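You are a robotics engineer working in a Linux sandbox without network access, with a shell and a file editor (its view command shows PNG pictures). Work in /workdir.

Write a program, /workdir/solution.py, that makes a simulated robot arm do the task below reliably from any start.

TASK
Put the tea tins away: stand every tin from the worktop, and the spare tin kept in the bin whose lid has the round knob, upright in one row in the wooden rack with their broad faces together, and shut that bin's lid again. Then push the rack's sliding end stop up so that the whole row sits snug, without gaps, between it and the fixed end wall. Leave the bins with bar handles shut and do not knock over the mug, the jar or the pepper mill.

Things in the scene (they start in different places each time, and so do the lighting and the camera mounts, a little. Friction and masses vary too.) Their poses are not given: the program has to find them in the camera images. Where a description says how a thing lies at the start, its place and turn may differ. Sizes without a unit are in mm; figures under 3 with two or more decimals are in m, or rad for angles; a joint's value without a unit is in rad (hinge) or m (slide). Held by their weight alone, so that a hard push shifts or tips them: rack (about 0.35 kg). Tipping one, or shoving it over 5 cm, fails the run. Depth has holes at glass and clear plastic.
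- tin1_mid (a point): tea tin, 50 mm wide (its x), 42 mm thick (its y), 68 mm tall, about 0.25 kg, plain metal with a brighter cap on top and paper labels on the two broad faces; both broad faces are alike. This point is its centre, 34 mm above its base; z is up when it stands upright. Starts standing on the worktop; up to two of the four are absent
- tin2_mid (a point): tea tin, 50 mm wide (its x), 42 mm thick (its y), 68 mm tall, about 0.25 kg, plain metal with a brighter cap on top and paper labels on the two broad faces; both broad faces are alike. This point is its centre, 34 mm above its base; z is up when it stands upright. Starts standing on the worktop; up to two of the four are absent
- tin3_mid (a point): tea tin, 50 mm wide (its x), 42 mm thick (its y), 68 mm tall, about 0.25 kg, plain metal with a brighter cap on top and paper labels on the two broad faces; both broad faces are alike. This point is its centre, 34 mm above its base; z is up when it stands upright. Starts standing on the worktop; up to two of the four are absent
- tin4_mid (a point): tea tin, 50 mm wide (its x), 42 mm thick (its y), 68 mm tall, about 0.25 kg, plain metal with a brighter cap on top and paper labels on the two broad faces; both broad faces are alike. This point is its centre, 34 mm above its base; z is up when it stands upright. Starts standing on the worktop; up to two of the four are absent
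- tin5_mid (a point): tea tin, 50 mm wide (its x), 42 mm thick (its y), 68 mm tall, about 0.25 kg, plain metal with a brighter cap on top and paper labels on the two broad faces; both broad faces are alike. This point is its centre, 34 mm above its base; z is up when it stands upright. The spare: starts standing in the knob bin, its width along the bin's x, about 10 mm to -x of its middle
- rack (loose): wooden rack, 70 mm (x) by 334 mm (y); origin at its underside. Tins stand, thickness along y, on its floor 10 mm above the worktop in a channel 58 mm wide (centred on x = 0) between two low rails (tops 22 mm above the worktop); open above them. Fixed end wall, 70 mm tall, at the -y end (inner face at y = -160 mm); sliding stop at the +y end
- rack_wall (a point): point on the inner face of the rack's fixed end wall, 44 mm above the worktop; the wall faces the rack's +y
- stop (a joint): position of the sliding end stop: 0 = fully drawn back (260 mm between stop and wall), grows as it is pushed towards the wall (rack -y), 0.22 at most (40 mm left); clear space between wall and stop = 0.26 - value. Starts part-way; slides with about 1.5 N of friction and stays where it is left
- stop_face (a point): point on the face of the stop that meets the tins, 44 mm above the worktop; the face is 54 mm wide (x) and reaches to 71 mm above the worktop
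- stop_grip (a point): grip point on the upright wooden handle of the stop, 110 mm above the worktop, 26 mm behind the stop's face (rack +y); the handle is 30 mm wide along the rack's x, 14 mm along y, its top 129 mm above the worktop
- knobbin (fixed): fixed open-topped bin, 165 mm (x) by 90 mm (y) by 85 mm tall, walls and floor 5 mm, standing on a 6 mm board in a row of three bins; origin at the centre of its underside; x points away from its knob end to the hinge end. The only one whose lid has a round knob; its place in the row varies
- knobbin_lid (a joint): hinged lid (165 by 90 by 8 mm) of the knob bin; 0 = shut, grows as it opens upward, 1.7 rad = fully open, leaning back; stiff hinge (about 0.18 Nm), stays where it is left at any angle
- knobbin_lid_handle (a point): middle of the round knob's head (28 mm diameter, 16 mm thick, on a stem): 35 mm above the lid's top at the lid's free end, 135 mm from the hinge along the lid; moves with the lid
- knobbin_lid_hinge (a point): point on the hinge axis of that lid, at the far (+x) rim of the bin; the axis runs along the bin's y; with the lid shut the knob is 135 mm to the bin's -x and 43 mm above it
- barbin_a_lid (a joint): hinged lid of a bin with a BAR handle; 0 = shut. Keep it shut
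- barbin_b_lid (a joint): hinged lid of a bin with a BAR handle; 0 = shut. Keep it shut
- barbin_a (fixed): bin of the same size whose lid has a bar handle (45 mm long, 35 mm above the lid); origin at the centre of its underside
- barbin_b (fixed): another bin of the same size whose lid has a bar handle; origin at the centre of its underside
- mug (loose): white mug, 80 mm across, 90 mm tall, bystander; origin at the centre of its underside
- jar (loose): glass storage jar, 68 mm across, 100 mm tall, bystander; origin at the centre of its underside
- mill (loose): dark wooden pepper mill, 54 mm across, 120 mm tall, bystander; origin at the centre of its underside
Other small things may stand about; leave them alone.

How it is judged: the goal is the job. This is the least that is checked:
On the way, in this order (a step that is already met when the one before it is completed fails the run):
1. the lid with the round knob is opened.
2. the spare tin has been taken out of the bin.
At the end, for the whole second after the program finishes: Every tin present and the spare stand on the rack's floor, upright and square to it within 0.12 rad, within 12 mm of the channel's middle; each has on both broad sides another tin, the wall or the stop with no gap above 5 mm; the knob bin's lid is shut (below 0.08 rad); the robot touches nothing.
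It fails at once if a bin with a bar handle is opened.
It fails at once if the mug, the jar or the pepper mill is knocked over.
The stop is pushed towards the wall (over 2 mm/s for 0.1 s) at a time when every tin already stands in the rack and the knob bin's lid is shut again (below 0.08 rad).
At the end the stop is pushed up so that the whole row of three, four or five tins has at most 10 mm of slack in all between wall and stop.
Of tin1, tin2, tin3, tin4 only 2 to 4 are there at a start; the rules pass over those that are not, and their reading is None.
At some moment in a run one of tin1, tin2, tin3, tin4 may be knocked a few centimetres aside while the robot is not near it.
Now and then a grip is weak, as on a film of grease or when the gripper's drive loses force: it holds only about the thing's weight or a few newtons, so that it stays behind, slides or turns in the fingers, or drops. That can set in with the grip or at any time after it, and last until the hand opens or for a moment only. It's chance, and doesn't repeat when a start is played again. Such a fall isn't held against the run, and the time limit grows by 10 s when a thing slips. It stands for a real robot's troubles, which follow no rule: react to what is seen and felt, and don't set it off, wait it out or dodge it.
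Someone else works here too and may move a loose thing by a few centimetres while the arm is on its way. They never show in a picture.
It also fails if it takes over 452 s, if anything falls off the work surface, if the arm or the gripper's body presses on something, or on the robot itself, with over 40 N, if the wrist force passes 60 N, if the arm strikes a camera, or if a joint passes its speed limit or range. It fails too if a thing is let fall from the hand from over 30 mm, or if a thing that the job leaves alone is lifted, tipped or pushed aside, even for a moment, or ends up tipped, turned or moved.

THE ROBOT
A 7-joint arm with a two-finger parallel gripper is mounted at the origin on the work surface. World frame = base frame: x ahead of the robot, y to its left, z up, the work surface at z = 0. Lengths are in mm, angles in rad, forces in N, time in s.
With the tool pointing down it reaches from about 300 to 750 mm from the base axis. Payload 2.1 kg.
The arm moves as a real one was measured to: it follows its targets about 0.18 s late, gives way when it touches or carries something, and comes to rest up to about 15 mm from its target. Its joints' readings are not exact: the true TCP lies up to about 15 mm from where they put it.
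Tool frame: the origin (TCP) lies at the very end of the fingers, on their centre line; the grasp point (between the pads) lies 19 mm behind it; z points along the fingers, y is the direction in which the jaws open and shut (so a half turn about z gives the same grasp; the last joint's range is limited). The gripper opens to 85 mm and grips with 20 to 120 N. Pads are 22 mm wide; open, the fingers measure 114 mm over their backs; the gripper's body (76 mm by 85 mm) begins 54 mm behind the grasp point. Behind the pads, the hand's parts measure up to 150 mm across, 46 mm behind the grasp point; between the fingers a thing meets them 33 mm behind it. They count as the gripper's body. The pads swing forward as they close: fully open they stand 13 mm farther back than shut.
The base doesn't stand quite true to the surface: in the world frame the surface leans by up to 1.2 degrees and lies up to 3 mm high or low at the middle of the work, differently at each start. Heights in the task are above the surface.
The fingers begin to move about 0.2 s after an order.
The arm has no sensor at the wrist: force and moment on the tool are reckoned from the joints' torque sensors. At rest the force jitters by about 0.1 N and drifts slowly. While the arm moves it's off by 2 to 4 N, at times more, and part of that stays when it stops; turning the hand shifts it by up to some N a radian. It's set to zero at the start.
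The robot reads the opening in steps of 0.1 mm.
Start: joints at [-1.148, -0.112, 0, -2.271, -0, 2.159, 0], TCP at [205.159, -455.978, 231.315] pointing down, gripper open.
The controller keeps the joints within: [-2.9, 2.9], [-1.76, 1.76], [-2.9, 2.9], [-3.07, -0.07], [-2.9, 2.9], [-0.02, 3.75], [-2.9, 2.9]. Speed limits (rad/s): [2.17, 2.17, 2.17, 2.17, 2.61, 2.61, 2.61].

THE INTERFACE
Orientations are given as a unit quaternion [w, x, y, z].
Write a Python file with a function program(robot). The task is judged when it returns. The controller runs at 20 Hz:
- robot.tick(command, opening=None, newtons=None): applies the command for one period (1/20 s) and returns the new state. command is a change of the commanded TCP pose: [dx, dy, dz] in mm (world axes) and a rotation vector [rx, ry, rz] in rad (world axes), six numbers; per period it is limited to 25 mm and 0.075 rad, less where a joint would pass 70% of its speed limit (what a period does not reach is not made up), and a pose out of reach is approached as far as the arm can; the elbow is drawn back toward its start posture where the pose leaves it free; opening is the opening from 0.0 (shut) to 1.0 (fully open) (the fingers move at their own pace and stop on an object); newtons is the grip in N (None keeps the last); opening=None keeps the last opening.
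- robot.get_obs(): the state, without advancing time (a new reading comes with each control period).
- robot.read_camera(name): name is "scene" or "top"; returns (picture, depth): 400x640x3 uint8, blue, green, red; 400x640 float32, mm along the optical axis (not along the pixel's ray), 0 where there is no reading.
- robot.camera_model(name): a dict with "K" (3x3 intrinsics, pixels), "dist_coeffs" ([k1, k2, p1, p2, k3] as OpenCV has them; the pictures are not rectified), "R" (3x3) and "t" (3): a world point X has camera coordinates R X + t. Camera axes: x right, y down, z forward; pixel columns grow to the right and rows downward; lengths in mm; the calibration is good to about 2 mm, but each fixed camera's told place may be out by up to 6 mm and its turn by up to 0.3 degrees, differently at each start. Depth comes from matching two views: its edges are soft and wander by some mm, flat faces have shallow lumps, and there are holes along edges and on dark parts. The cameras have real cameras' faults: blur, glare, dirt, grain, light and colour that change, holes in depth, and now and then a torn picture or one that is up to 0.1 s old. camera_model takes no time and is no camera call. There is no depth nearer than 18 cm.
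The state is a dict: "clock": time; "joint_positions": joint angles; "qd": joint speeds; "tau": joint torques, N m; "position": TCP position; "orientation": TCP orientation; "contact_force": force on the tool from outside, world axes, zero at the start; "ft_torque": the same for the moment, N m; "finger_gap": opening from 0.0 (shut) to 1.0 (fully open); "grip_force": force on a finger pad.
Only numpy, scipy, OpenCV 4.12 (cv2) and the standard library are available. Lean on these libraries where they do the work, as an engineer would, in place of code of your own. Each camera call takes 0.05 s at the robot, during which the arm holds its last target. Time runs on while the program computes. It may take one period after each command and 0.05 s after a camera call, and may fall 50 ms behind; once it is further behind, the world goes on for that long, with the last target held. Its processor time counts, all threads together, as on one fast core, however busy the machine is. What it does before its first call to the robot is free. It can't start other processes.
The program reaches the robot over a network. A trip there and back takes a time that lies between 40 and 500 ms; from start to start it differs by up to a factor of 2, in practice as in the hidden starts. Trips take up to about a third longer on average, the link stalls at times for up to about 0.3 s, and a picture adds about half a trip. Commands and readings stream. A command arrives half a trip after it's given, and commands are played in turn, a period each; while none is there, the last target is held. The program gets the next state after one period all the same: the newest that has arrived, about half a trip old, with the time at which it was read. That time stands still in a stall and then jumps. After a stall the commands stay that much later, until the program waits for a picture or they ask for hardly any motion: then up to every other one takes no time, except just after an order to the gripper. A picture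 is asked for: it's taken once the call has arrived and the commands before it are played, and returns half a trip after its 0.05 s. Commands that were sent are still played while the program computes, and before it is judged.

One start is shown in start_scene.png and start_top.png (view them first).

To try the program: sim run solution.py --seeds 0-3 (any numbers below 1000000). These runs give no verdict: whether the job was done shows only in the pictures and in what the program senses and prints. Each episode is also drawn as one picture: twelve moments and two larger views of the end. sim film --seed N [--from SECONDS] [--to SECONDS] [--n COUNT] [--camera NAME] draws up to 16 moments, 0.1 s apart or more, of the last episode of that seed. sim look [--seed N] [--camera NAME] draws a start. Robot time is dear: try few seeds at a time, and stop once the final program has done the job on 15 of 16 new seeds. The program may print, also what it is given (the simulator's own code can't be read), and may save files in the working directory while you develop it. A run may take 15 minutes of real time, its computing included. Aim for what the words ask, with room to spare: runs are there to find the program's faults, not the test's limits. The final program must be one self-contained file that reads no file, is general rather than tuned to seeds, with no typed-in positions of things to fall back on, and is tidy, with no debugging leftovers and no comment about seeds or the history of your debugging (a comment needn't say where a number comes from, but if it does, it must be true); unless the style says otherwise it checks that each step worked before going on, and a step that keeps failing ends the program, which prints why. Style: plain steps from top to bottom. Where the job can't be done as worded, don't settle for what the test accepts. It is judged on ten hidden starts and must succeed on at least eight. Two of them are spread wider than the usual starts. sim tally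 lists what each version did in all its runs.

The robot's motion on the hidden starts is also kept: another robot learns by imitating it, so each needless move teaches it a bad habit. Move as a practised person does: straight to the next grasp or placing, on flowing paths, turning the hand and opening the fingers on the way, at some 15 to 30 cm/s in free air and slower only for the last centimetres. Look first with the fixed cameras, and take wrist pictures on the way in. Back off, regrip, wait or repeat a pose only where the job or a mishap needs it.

View /workdir/start_scene.png

View /workdir/start_top.png

```bash
cd /workdir; ls -la; sim --help; sim run --help; sim look --help; sim film --help; nproc; python3 -V
```

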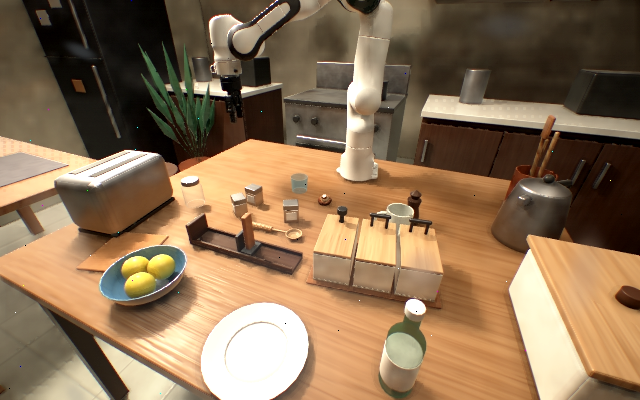

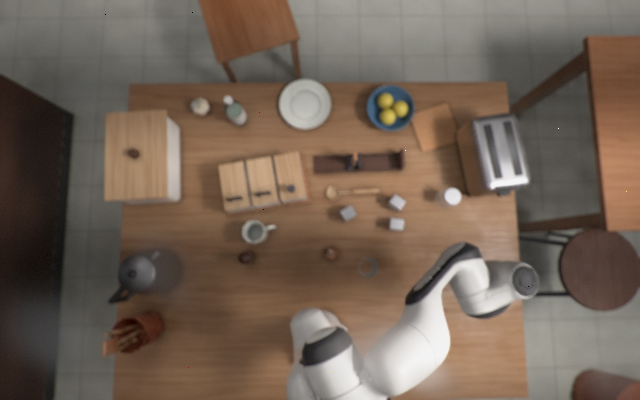

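```text
total 652
drwxr-xr-x  3 agent agent   4096 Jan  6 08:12 .
drwxr-xr-x 23 root  root    4096 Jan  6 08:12 ..
drwxr-xr-x  2 agent agent   4096 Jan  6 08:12 pics
-rw-r--r--  1 agent agent 355705 Jan  1  1970 start_scene.png
-rw-r--r--  1 agent agent 296566 Jan  1  1970 start_top.png
usage: sim [-h] {run,look,film,tally} ...

positional arguments:
  {run,look,film,tally}

options:
  -h, --help            show this help message and exit
usage: sim run [-h] [--seeds SEEDS] [--film] program

positional arguments:
  program

options:
  -h, --help     show this help message and exit
  --seeds SEEDS
  --film
usage: sim look [-h] [--seed SEED] [--camera CAMERA]

options:
  -h, --help       show this help message and exit
  --seed SEED
  --camera CAMERA
usage: sim film [-h] [--seed SEED] [--from START] [--to STOP] [--n N]
                [--camera CAMERA]

options:
  -h, --help       show this help message and exit
  --seed SEED
  --from START
  --to STOP
  --n N
  --camera CAMERA
4
Python 3.13.15
```

```bash
cd /workdir; mkdir -p d; cat > grab.py <<'E'
import numpy as np, pickle, time, os
def program(robot):
    o=robot.get_obs(); print(o)
    D={'obs':o}
    for c in ('scene','top'):
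        D[c+'_m']=robot.camera_model(c)
        D[c]=[]
        for i in range(4):
            D[c].append(robot.read_camera(c)); print(robot.get_obs()['clock'])
    print(D['scene_m'],D['top_m'])
    n=len(os.listdir('/workdir/d'))
    pickle.dump(D,open('/workdir/d/g_%d.pkl'%int(time.time()*1000),'wb'))
E
time sim run grab.py --seeds 0-3; ls d pics; python3 -c "import matplotlib"
```

```text
seed 0: ran (4.89 s)
  peaks (forces smoothed over 0.04 s; joint_speed as a share of its limit): {'wrist_N': 0.09, 'joint_speed': 0.0}
  printed:
    {'clock': 0.0, 'joint_positions': array([-1.14802046e+00, -1.12706223e-01,  9.46054745e-05, -2.26997774e+00,
           -5.08379488e-08,  2.15903875e+00,  3.89919184e-05]), 'qd': array([-0.00313546, -0.00176257, -0.00249524, -0.00031663,  0.00123175,
            0.00525714,  0.00053078]), 'tau': array([ -0.12527369, -25.66669405,  -0.25843725,  22.25299403,
             0.58107245,   2.38751053,   0.16642903]), 'position': array([ 205.36192745, -456.34302646,  232.22700329]), 'orientation': array([ 4.84242157e-04,  8.39744782e-01, -5.42980590e-01,  7.39129688e-04]), 'contact_force': array([0., 0., 0.]), 'ft_torque': array([-0.00156828, -0.00101442, -0.00235895]), 'grip_force': 0.0, 'finger_gap': 0.9998477751756438}
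    0.3167
    0.7667
    1.2083
    1.6583
    2.1083
    2.5583
    3.0083
    3.4583
    {'K': array([[273.2962963,   0.       , 319.5      ],
           [  0.       , 273.2962963, 199.5      ],
           [  0.       ,   0.       ,   1.       ]]), 'dist_coeffs': array([-0.0058,  0.0002,  0.    ,  0.    ,  0.    ]), 'R': array([[-0.4236312 ,  0.90564862,  0.0183627 ],
           [ 0.50113512,  0.25120421, -0.82810629],
           [-0.75458611, -0.34160946, -0.56027027]]), 't': array([ 195.65978539, -151.83482961, 1203.73207765])} {'K': array([[385.01666667,   0.        , 322.54444444],
           [  0.        , 385.13333333, 201.27222222],
           [  0.        ,   0.        ,   1.        ]]), 'dist_coeffs': array([ 5.900e-03, -4.444e-02, -1.500e-04, -7.000e-05,  3.001e-02]), 'R': array([[-0.00732697, -0.99992505, -0.00980908],
           [-0.99005266,  0.00863224, -0.14043223],
           [ 0.14050638,  0.00868256, -0.9900417 ]]), 't': array([ -10.40459399,  488.35662798, 1393.7605058 ])}
seed 1: ran (4.71 s)
  peaks (forces smoothed over 0.04 s; joint_speed as a share of its limit): {'wrist_N': 0.1, 'joint_speed': 0.0}
  printed:
    {'clock': 0.0, 'joint_positions': array([-1.14799575e+00, -1.12687418e-01,  4.64652049e-06, -2.27000513e+00,
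            6.94870904e-06,  2.15910350e+00, -1.05414049e-05]), 'qd': array([-0.00273112, -0.00103497,  0.0031229 ,  0.00239821,  0.00174368,
            0.00208992,  0.00141199]), 'tau': array([  0.40939345, -25.77288503,   0.32717358,  22.21756021,
             0.58760324,   2.37832007,   0.16390312]), 'position': array([ 205.33641889, -456.35958843,  232.21088777]), 'orientation': array([ 4.82628491e-04,  8.39739606e-01, -5.42988579e-01,  7.51222592e-04]), 'contact_force': array([0., 0., 0.]), 'ft_torque': array([ 0.00232783, -0.00532597,  0.00157574]), 'grip_force': 0.0, 'finger_gap': 0.9998477751756438}
    0.3
    0.725
    1.1583
    1.5833
    2.0083
    2.4333
    2.8583
    3.2833
    {'K': array([[273.2962963,   0.       , 319.5      ],
           [  0.       , 273.2962963, 199.5      ],
           [  0.       ,   0.       ,   1.       ]]), 'dist_coeffs': array([-0.0058,  0.0002,  0.    ,  0.    ,  0.    ]), 'R': array([[-0.38242168,  0.9238933 ,  0.01322253],
           [ 0.47675196,  0.20955697, -0.853694  ],
           [-0.79149303, -0.32016722, -0.52060707]]), 't': array([ 168.0546762 , -148.96767558, 1191.17853631])} {'K': array([[385.01666667,   0.        , 322.54444444],
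           [  0.        , 385.13333333, 201.27222222],
           [  0.        ,   0.        ,   1.        ]]), 'dist_coeffs': array([ 5.900e-03, -4.444e-02, -1.500e-04, -7.000e-05,  3.001e-02]), 'R': array([[-2.00391413e-02, -9.99794835e-01, -2.95302754e-03],
           [-9.91079270e-01,  2.02535226e-02, -1.31725755e-01],
           [ 1.31758539e-01,  2.87013357e-04, -9.91281799e-01]]), 't': array([  11.81519923,  484.87447014, 1418.31813891])}
seed 2: ran (5.75 s)
  peaks (forces smoothed over 0.04 s; joint_speed as a share of its limit): {'wrist_N': 0.08, 'joint_speed': 0.0}
  printed:
    {'clock': 0.0, 'joint_positions': array([-1.14796177e+00, -1.12681326e-01,  9.99207496e-05, -2.26997942e+00,
           -2.02383849e-05,  2.15912520e+00,  6.02586776e-06]), 'qd': array([ 0.00191487, -0.00023171,  0.00204078, -0.00337881,  0.00111976,
            0.00138517,  0.00092925]), 'tau': array([ -0.25211897, -25.64240353,  -0.40144796,  22.25978418,
             0.58133955,   2.38983792,   0.16297617]), 'position': array([ 205.39628916, -456.35059602,  232.22143118]), 'orientation': array([ 5.07789877e-04,  8.39774112e-01, -5.42935177e-01,  7.59553861e-04]), 'contact_force': array([0., 0., 0.]), 'ft_torque': array([ 0.00058626,  0.00305854, -0.0016658 ]), 'grip_force': 0.0, 'finger_gap': 0.9998477751756438}
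    0.3917
    0.9417
    1.5
    2.0583
    2.6083
    3.1667
    3.725
    4.2833
    {'K': array([[273.2962963,   0.       , 319.5      ],
           [  0.       , 273.2962963, 199.5      ],
           [  0.       ,   0.       ,   1.       ]]), 'dist_coeffs': array([-0.0058,  0.0002,  0.    ,  0.    ,  0.    ]), 'R': array([[-0.42895467,  0.90328125, -0.00899305],
           [ 0.50007584,  0.22916415, -0.83510954],
           [-0.75227791, -0.36272134, -0.55001016]]), 't': array([ 219.75896588, -162.57466477, 1208.30707488])} {'K': array([[385.01666667,   0.        , 322.54444444],
           [  0.        , 385.13333333, 201.27222222],
           [  0.        ,   0.        ,   1.        ]]), 'dist_coeffs': array([ 5.900e-03, -4.444e-02, -1.500e-04, -7.000e-05,  3.001e-02]), 'R': array([[ 0.01443691, -0.99985293,  0.00925725],
           [-0.98880215, -0.01565142, -0.14840936],
           [ 0.14853242, -0.00701101, -0.98888269]]), 't': array([ -21.08933401,  491.00420615, 1413.6751863 ])}
seed 3: ran (4.93 s)
  peaks (forces smoothed over 0.04 s; joint_speed as a share of its limit): {'wrist_N': 0.1, 'joint_speed': 0.0}
  printed:
    {'clock': 0.0, 'joint_positions': array([-1.14798226e+00, -1.12695242e-01,  1.45469513e-04, -2.26998323e+00,
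            4.08078427e-05,  2.15908544e+00,  1.41246698e-05]), 'qd': array([ 2.15502654e-04,  2.12104192e-03, -5.89436104e-04, -1.24292170e-03,
            8.58547212e-05, -1.22058041e-03,  4.84641592e-05]), 'tau': array([ -0.54352623, -25.98990523,  -0.72785726,  22.12759527,
             0.57283555,   2.36226691,   0.16951206]), 'position': array([ 205.41273185, -456.33074471,  232.22314865]), 'orientation': array([ 4.80543629e-04,  8.39769468e-01, -5.42942385e-01,  7.59515599e-04]), 'contact_force': array([0., 0., 0.]), 'ft_torque': array([-0.00154927, -0.00215377, -0.00329349]), 'grip_force': 0.0, 'finger_gap': 0.9998477751756438}
    0.3167
    0.775
    1.225
    1.6833
    2.1333
    2.5833
    3.0417
    3.4917
    {'K': array([[273.2962963,   0.       , 319.5      ],
           [  0.       , 273.2962963, 199.5      ],
           [  0.       ,   0.       ,   1.       ]]), 'dist_coeffs': array([-0.0058,  0.0002,  0.    ,  0.    ,  0.    ]), 'R': array([[-0.41445519,  0.91001514, -0.00996661],
           [ 0.51764792,  0.22672078, -0.82500807],
           [-0.7485102 , -0.34708807, -0.56503305]]), 't': array([ 208.99946425, -173.03061656, 1200.90290498])} {'K': array([[385.01666667,   0.        , 322.54444444],
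           [  0.        , 385.13333333, 201.27222222],
           [  0.        ,   0.        ,   1.        ]]), 'dist_coeffs': array([ 5.900e-03, -4.444e-02, -1.500e-04, -7.000e-05,  3.001e-02]), 'R': array([[ 0.02342503, -0.99967007, -0.01053696],
           [-0.99004701, -0.0217339 , -0.13904875],
           [ 0.13877386,  0.01368931, -0.99022948]]), 't': array([9.23233836e-01, 4.66012037e+02, 1.41593659e+03])}
4 run
d:
g_1799223232327.pkl
g_1799223232407.pkl
g_1799223233180.pkl
g_1799223233672.pkl

pics:

real	0m13.090s
user	0m0.028s
sys	0m0.004s
Traceback (most recent call last):
  File "<string>", line 1, in <module>
    import matplotlib
ModuleNotFoundError: No module named 'matplotlib'
```

```bash
cd /workdir; cat > vis.py <<'E'
import numpy as np, pickle, glob, cv2
def cloud(d,m):
    h,w=d.shape
    u,v=np.meshgrid(np.arange(w),np.arange(h))
    n=cv2.undistortPoints(np.stack([u,v],-1).reshape(-1,1,2).astype(np.float32),m['K'],m['dist_coeffs']).reshape(h,w,2)
    P=np.concatenate([n,np.ones((h,w,1))],-1)*d[...,None]
    return (P-m['t'])@m['R']
if __name__=='__main__':
  for k,f in enumerate(sorted(glob.glob('d/g_*.pkl'))[:4]):
    D=pickle.load(open(f,'rb'))
    rows=[]
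    for c,box in (('scene',(150,150,470,330)),('top',(180,110,500,290))):
        im,d=D[c][0]
        X=cloud(d,D[c+'_m'])
        z=np.clip((X[...,2]+15)/160*255,0,255).astype(np.uint8)
        zc=cv2.applyColorMap(z,cv2.COLORMAP_TURBO); zc[d==0]=0
        a,b,cc,e=box
        rows.append(np.hstack([cv2.resize(i[b:e,a:cc],None,fx=3,fy=3,interpolation=cv2.INTER_NEAREST) for i in (im,zc)]))
    cv2.imwrite('pics/v%d.png'%k,np.vstack(rows))
E
python3 vis.py
```

View /workdir/pics/v0.png

View /workdir/pics/v1.png

View /workdir/pics/v2.png

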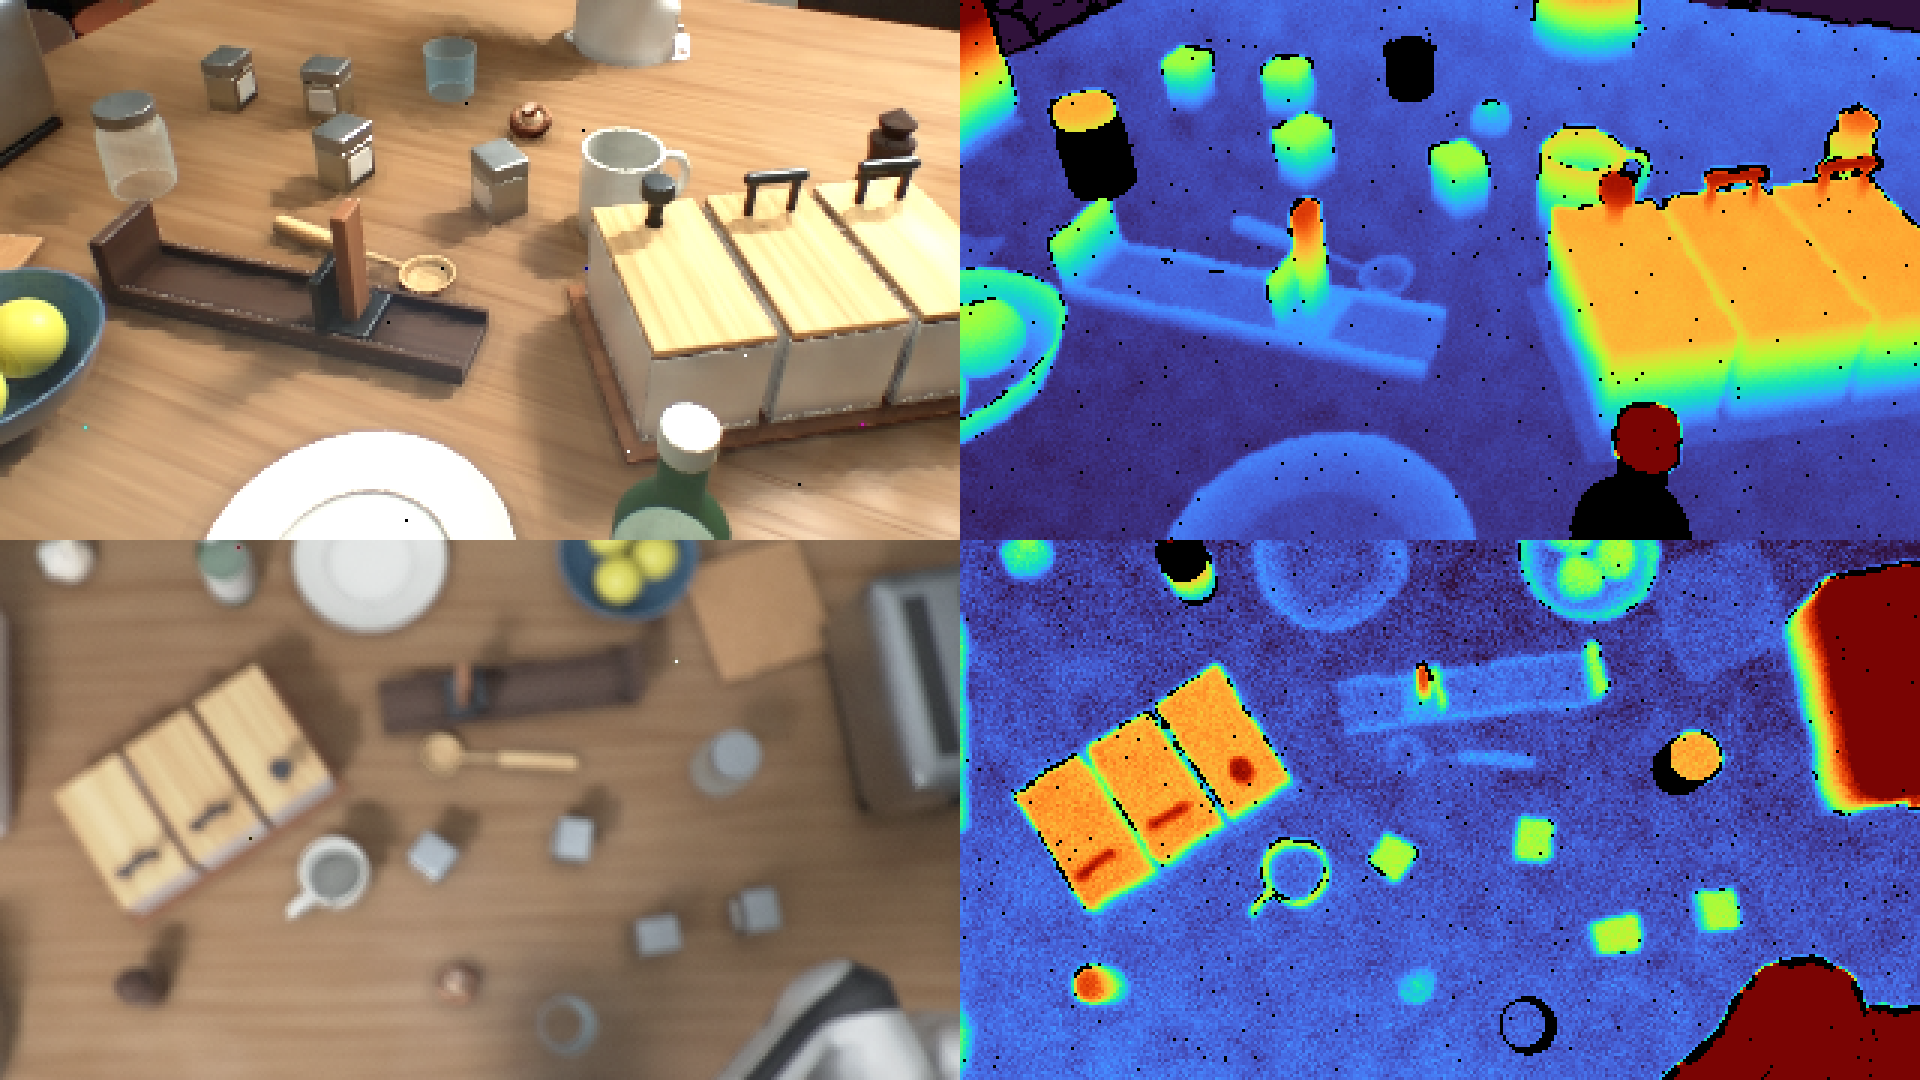

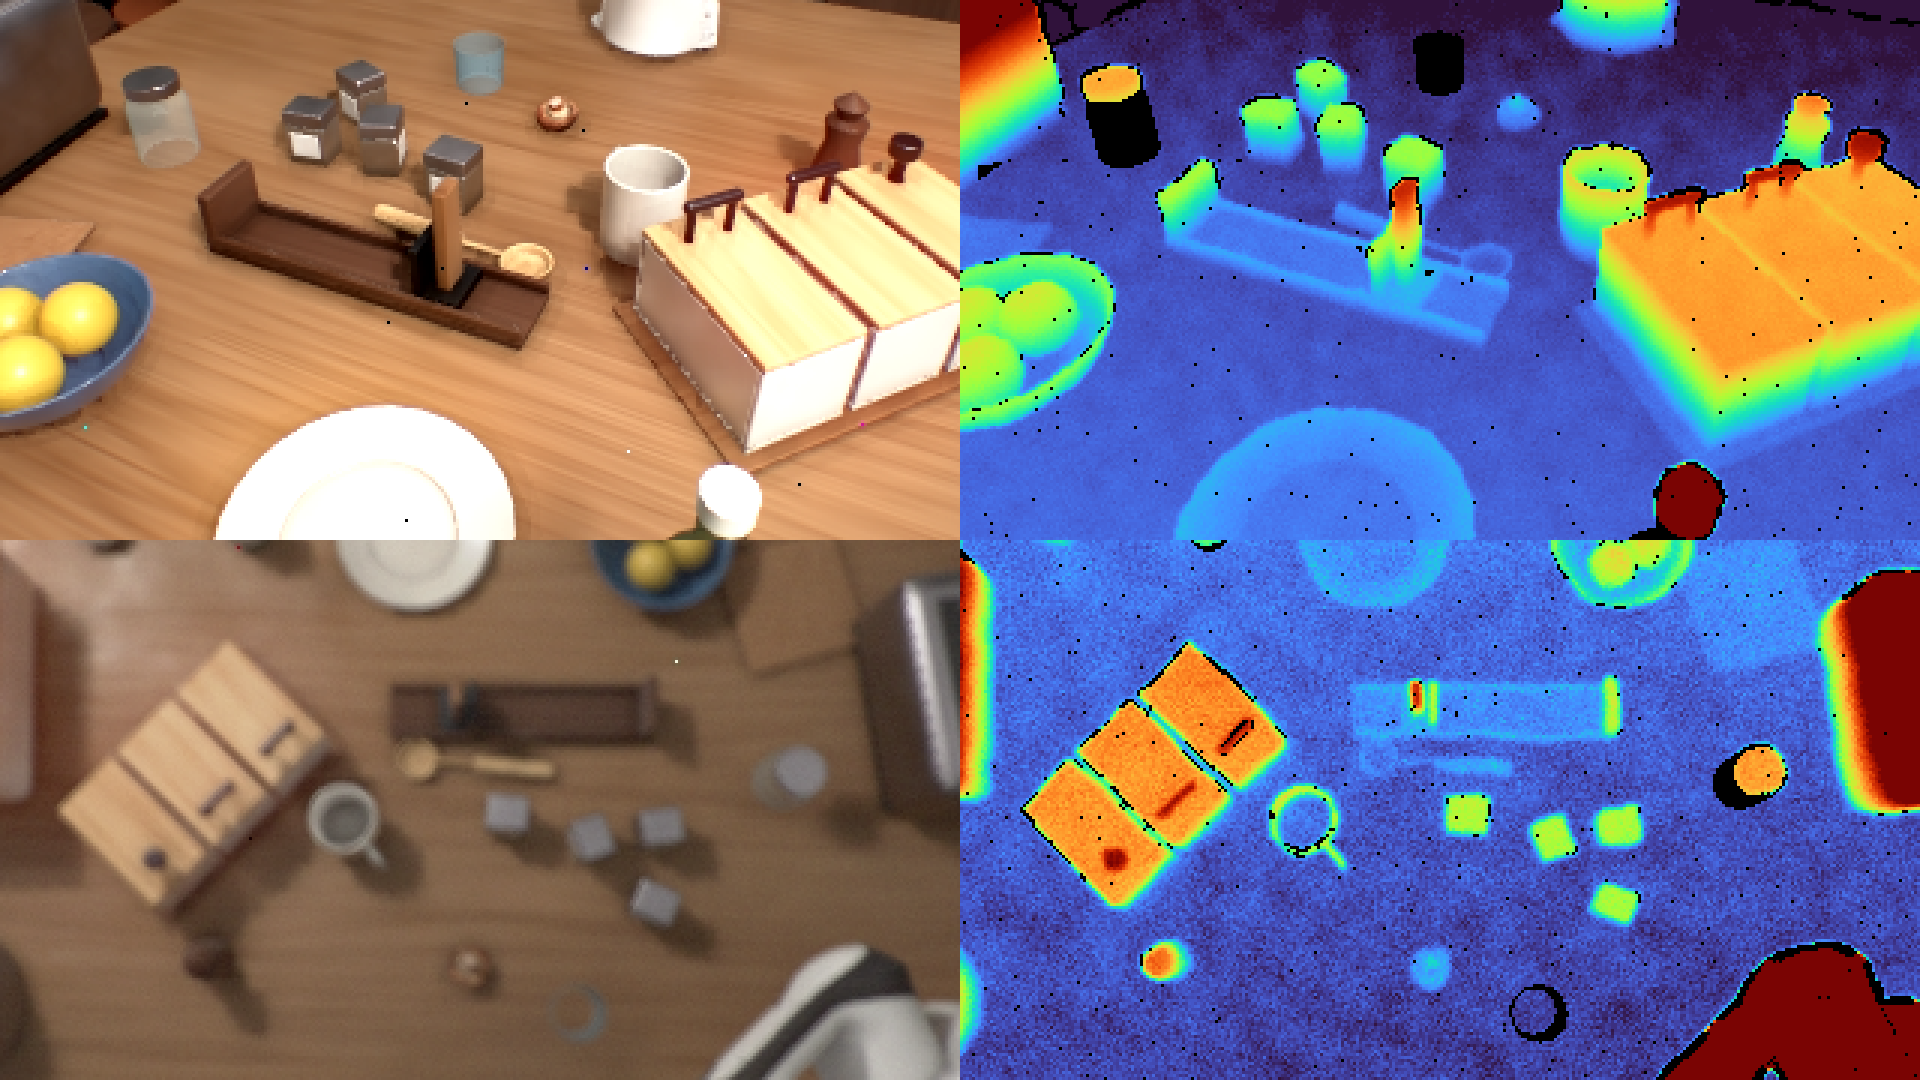

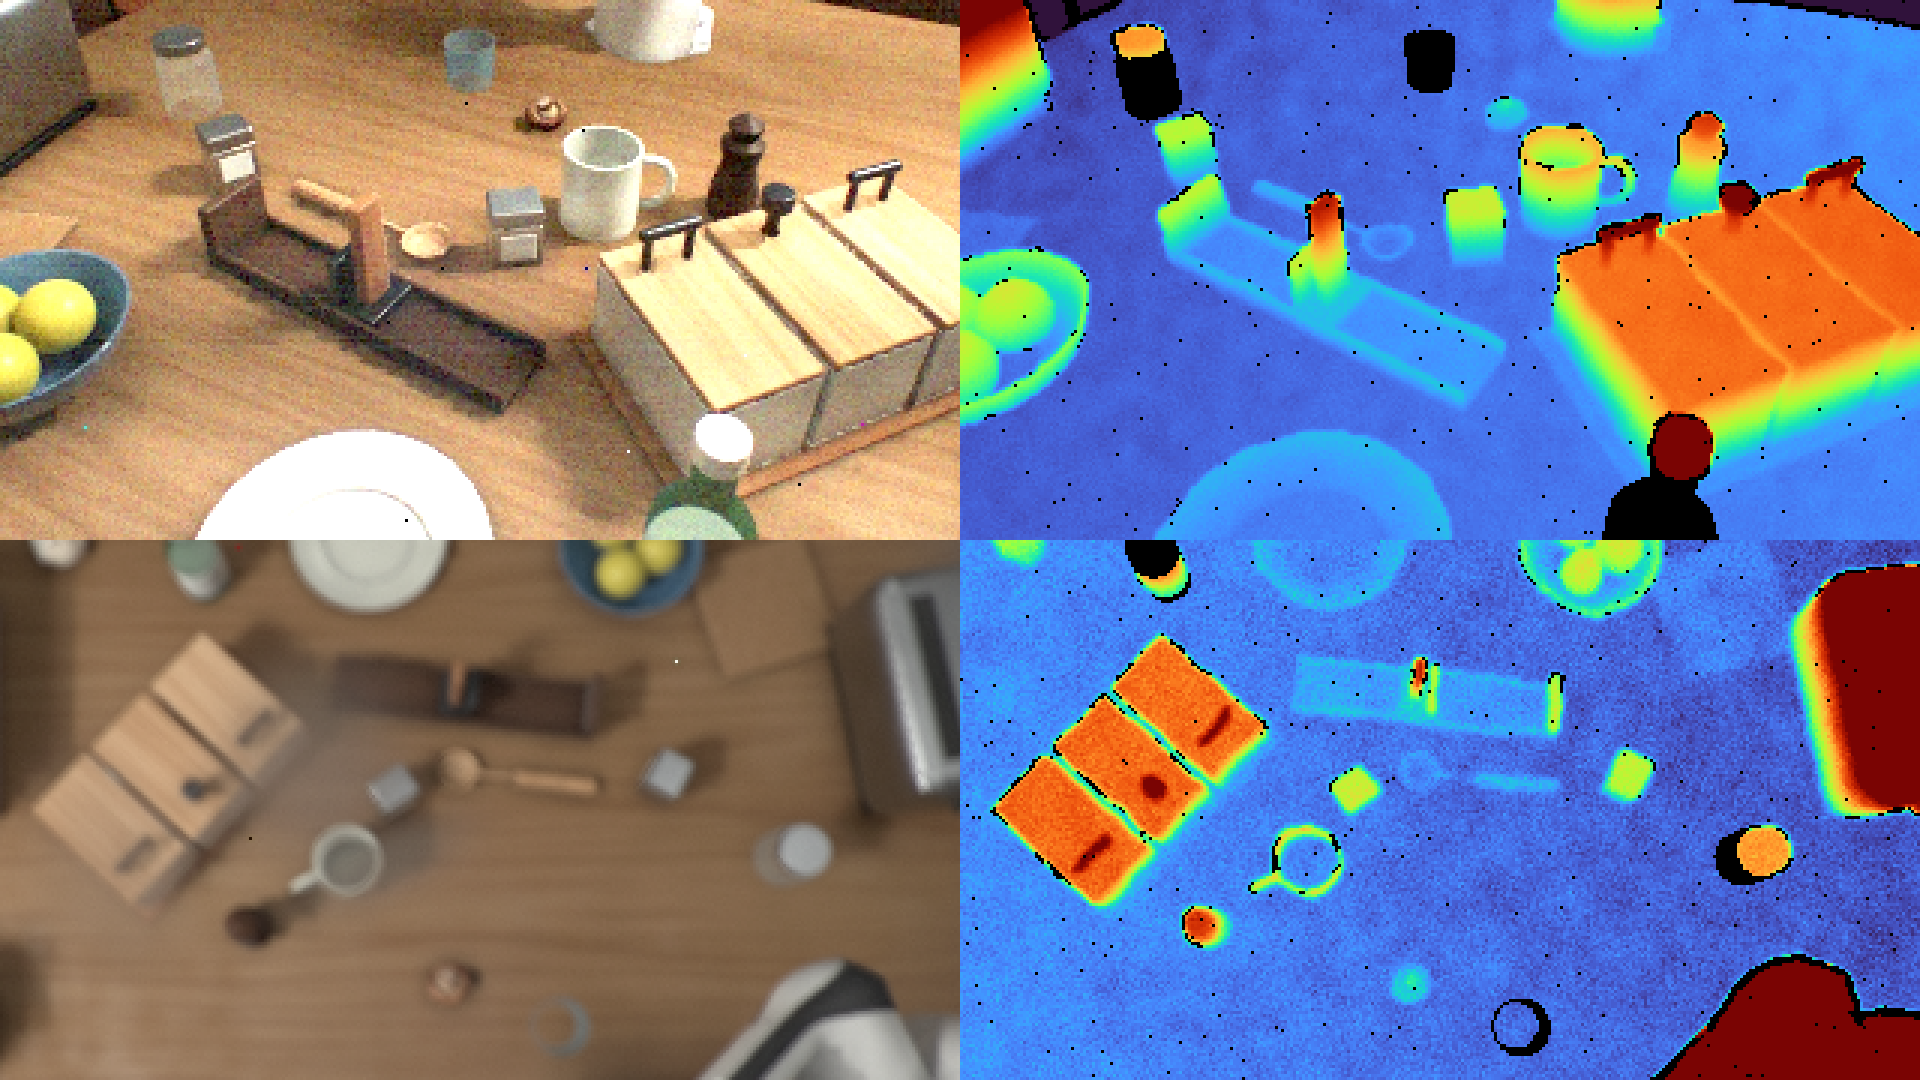

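```bash
cd /workdir; cat > exp1.py <<'E'
import numpy as np, pickle, time, os
from scipy.spatial.transform import Rotation as Rot
def rot(o):
    w,x,y,z=o['orientation']; return Rot.from_quat([x,y,z,w])
def down(a):  # jaw axis (tool y) at yaw a
    y=np.array([np.cos(a),np.sin(a),0]); z=np.array([0,0,-1.]); return Rot.from_matrix(np.c_[np.cross(y,z),y,z])
def program(robot):
    o=robot.get_obs()
    D={'log':[],'pics':[]}
    for c in ('scene','top'):
        D[c+'_m']=robot.camera_model(c); D[c]=[robot.read_camera(c)]
    S={'p':np.array([205.159,-455.978,231.315]),'R':rot(o)}
    print(rot(o).as_matrix())
    def tick(p,R,op=None):
        o=robot.tick(np.r_[p-S['p'],(R*S['R'].inv()).as_rotvec()],op)
        S['p']=p;S['R']=R; D['log'].append((p,R.as_quat(),o)); return o
    def move(p,R,op=None,v=250):
        p=np.array(p,float);p0=S['p'];R0=S['R'];rv=(R*R0.inv()).as_rotvec()
        T=max(np.linalg.norm(p-p0)/v*1.5,np.linalg.norm(rv)/0.6,0.4);n=int(T*20)+1
        for i in range(1,n+1):
            s=i/n;s=s*s*(3-2*s); tick(p0+(p-p0)*s,Rot.from_rotvec(rv*s)*R0,op)
    def hold(n):
        for i in range(n): tick(S['p'],S['R'])
    def pic():
        a=robot.read_camera('scene');b=robot.read_camera('top');D['pics'].append((a,b,robot.get_obs(),len(D['log'])))
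    for p,a,op in [((400,-200,170),-2.6,1),((450,-50,170),-3.14,1),((600,-100,170),-3.14,.8),((600,0,170),-3.14,.6),((550,100,200),-2.0,.8),((500,300,200),-1.0,.6),((620,350,250),-1.0,.33),((450,0,170),-1.3,.8),((450,0,170),-3.9,.8)]:
        move(p,down(a),op);hold(25);pic()
    for d in ([3,0,0],[3,0,0],[-3,0,0],[-3,0,0],[0,3,0],[0,3,0],[0,-3,0],[0,-3,0],[0,0,3],[0,0,-3],[0,0,-3]):
        move(S['p']+d,S['R']);hold(12)
    pickle.dump(D,open('/workdir/d/e1_%d.pkl'%int(time.time()*1000),'wb'))
E
sim run exp1.py --seeds 4-5; cat > grab.py <<'E'
import numpy as np, pickle, time, os
def program(robot):
    D={}
    for c in ('scene','top'):
        D[c+'_m']=robot.camera_model(c)
        D[c]=[robot.read_camera(c)]
    print(robot.get_obs()['clock'])
    pickle.dump(D,open('/workdir/d/g_%d.pkl'%int(time.time()*1000),'wb'))
E
sim run grab.py --seeds 6-21 | grep -v -e peaks -e printed; ls pics
```

```text
seed 4: ran (48.64 s)
  peaks (forces smoothed over 0.04 s; joint_speed as a share of its limit): {'wrist_N': 1.66, 'joint_speed': 0.5}
  printed:
    [[ 4.10363851e-01 -9.11921568e-01  7.50535549e-04]
     [-9.11920081e-01 -4.10364537e-01 -1.64709930e-03]
     [ 1.81001855e-03 -8.51842859e-06 -9.99998362e-01]]
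seed 5: ran (48.28 s)
  peaks (forces smoothed over 0.04 s; joint_speed as a share of its limit): {'wrist_N': 1.68, 'joint_speed': 0.51}
  printed:
    [[ 4.10428337e-01 -9.11892571e-01  7.20735452e-04]
     [-9.11891189e-01 -4.10428970e-01 -1.58739092e-03]
     [ 1.74334069e-03 -5.72209367e-06 -9.99998480e-01]]
seed 4 drawn, picture: /workdir/pics/film_6_4.png
seed 5 drawn, picture: /workdir/pics/film_6_5.png
2 run
seed 6: ran (2.08 s)
    0.675
seed 7: ran (2.34 s)
    0.8833
seed 8: ran (2.29 s)
    0.85
seed 9: ran (2.11 s)
    0.6917
seed 10: ran (2.33 s)
    0.875
seed 11: ran (2.48 s)
    1.0
seed 12: ran (2.31 s)
    0.8583
seed 13: ran (2.42 s)
    0.95
seed 14: ran (2.13 s)
    0.7083
seed 15: ran (2.35 s)
    0.8917
seed 16: ran (2.36 s)
    0.9
seed 17: ran (2.16 s)
    0.7333
seed 18: ran (2.08 s)
    0.675
seed 19: ran (2.53 s)
    1.05
seed 20: ran (2.44 s)
    0.9667
seed 21: ran (2.21 s)
    0.775
16 run
film_6_4.png
film_6_5.png
v0.png
v1.png
v2.png
v3.png
```

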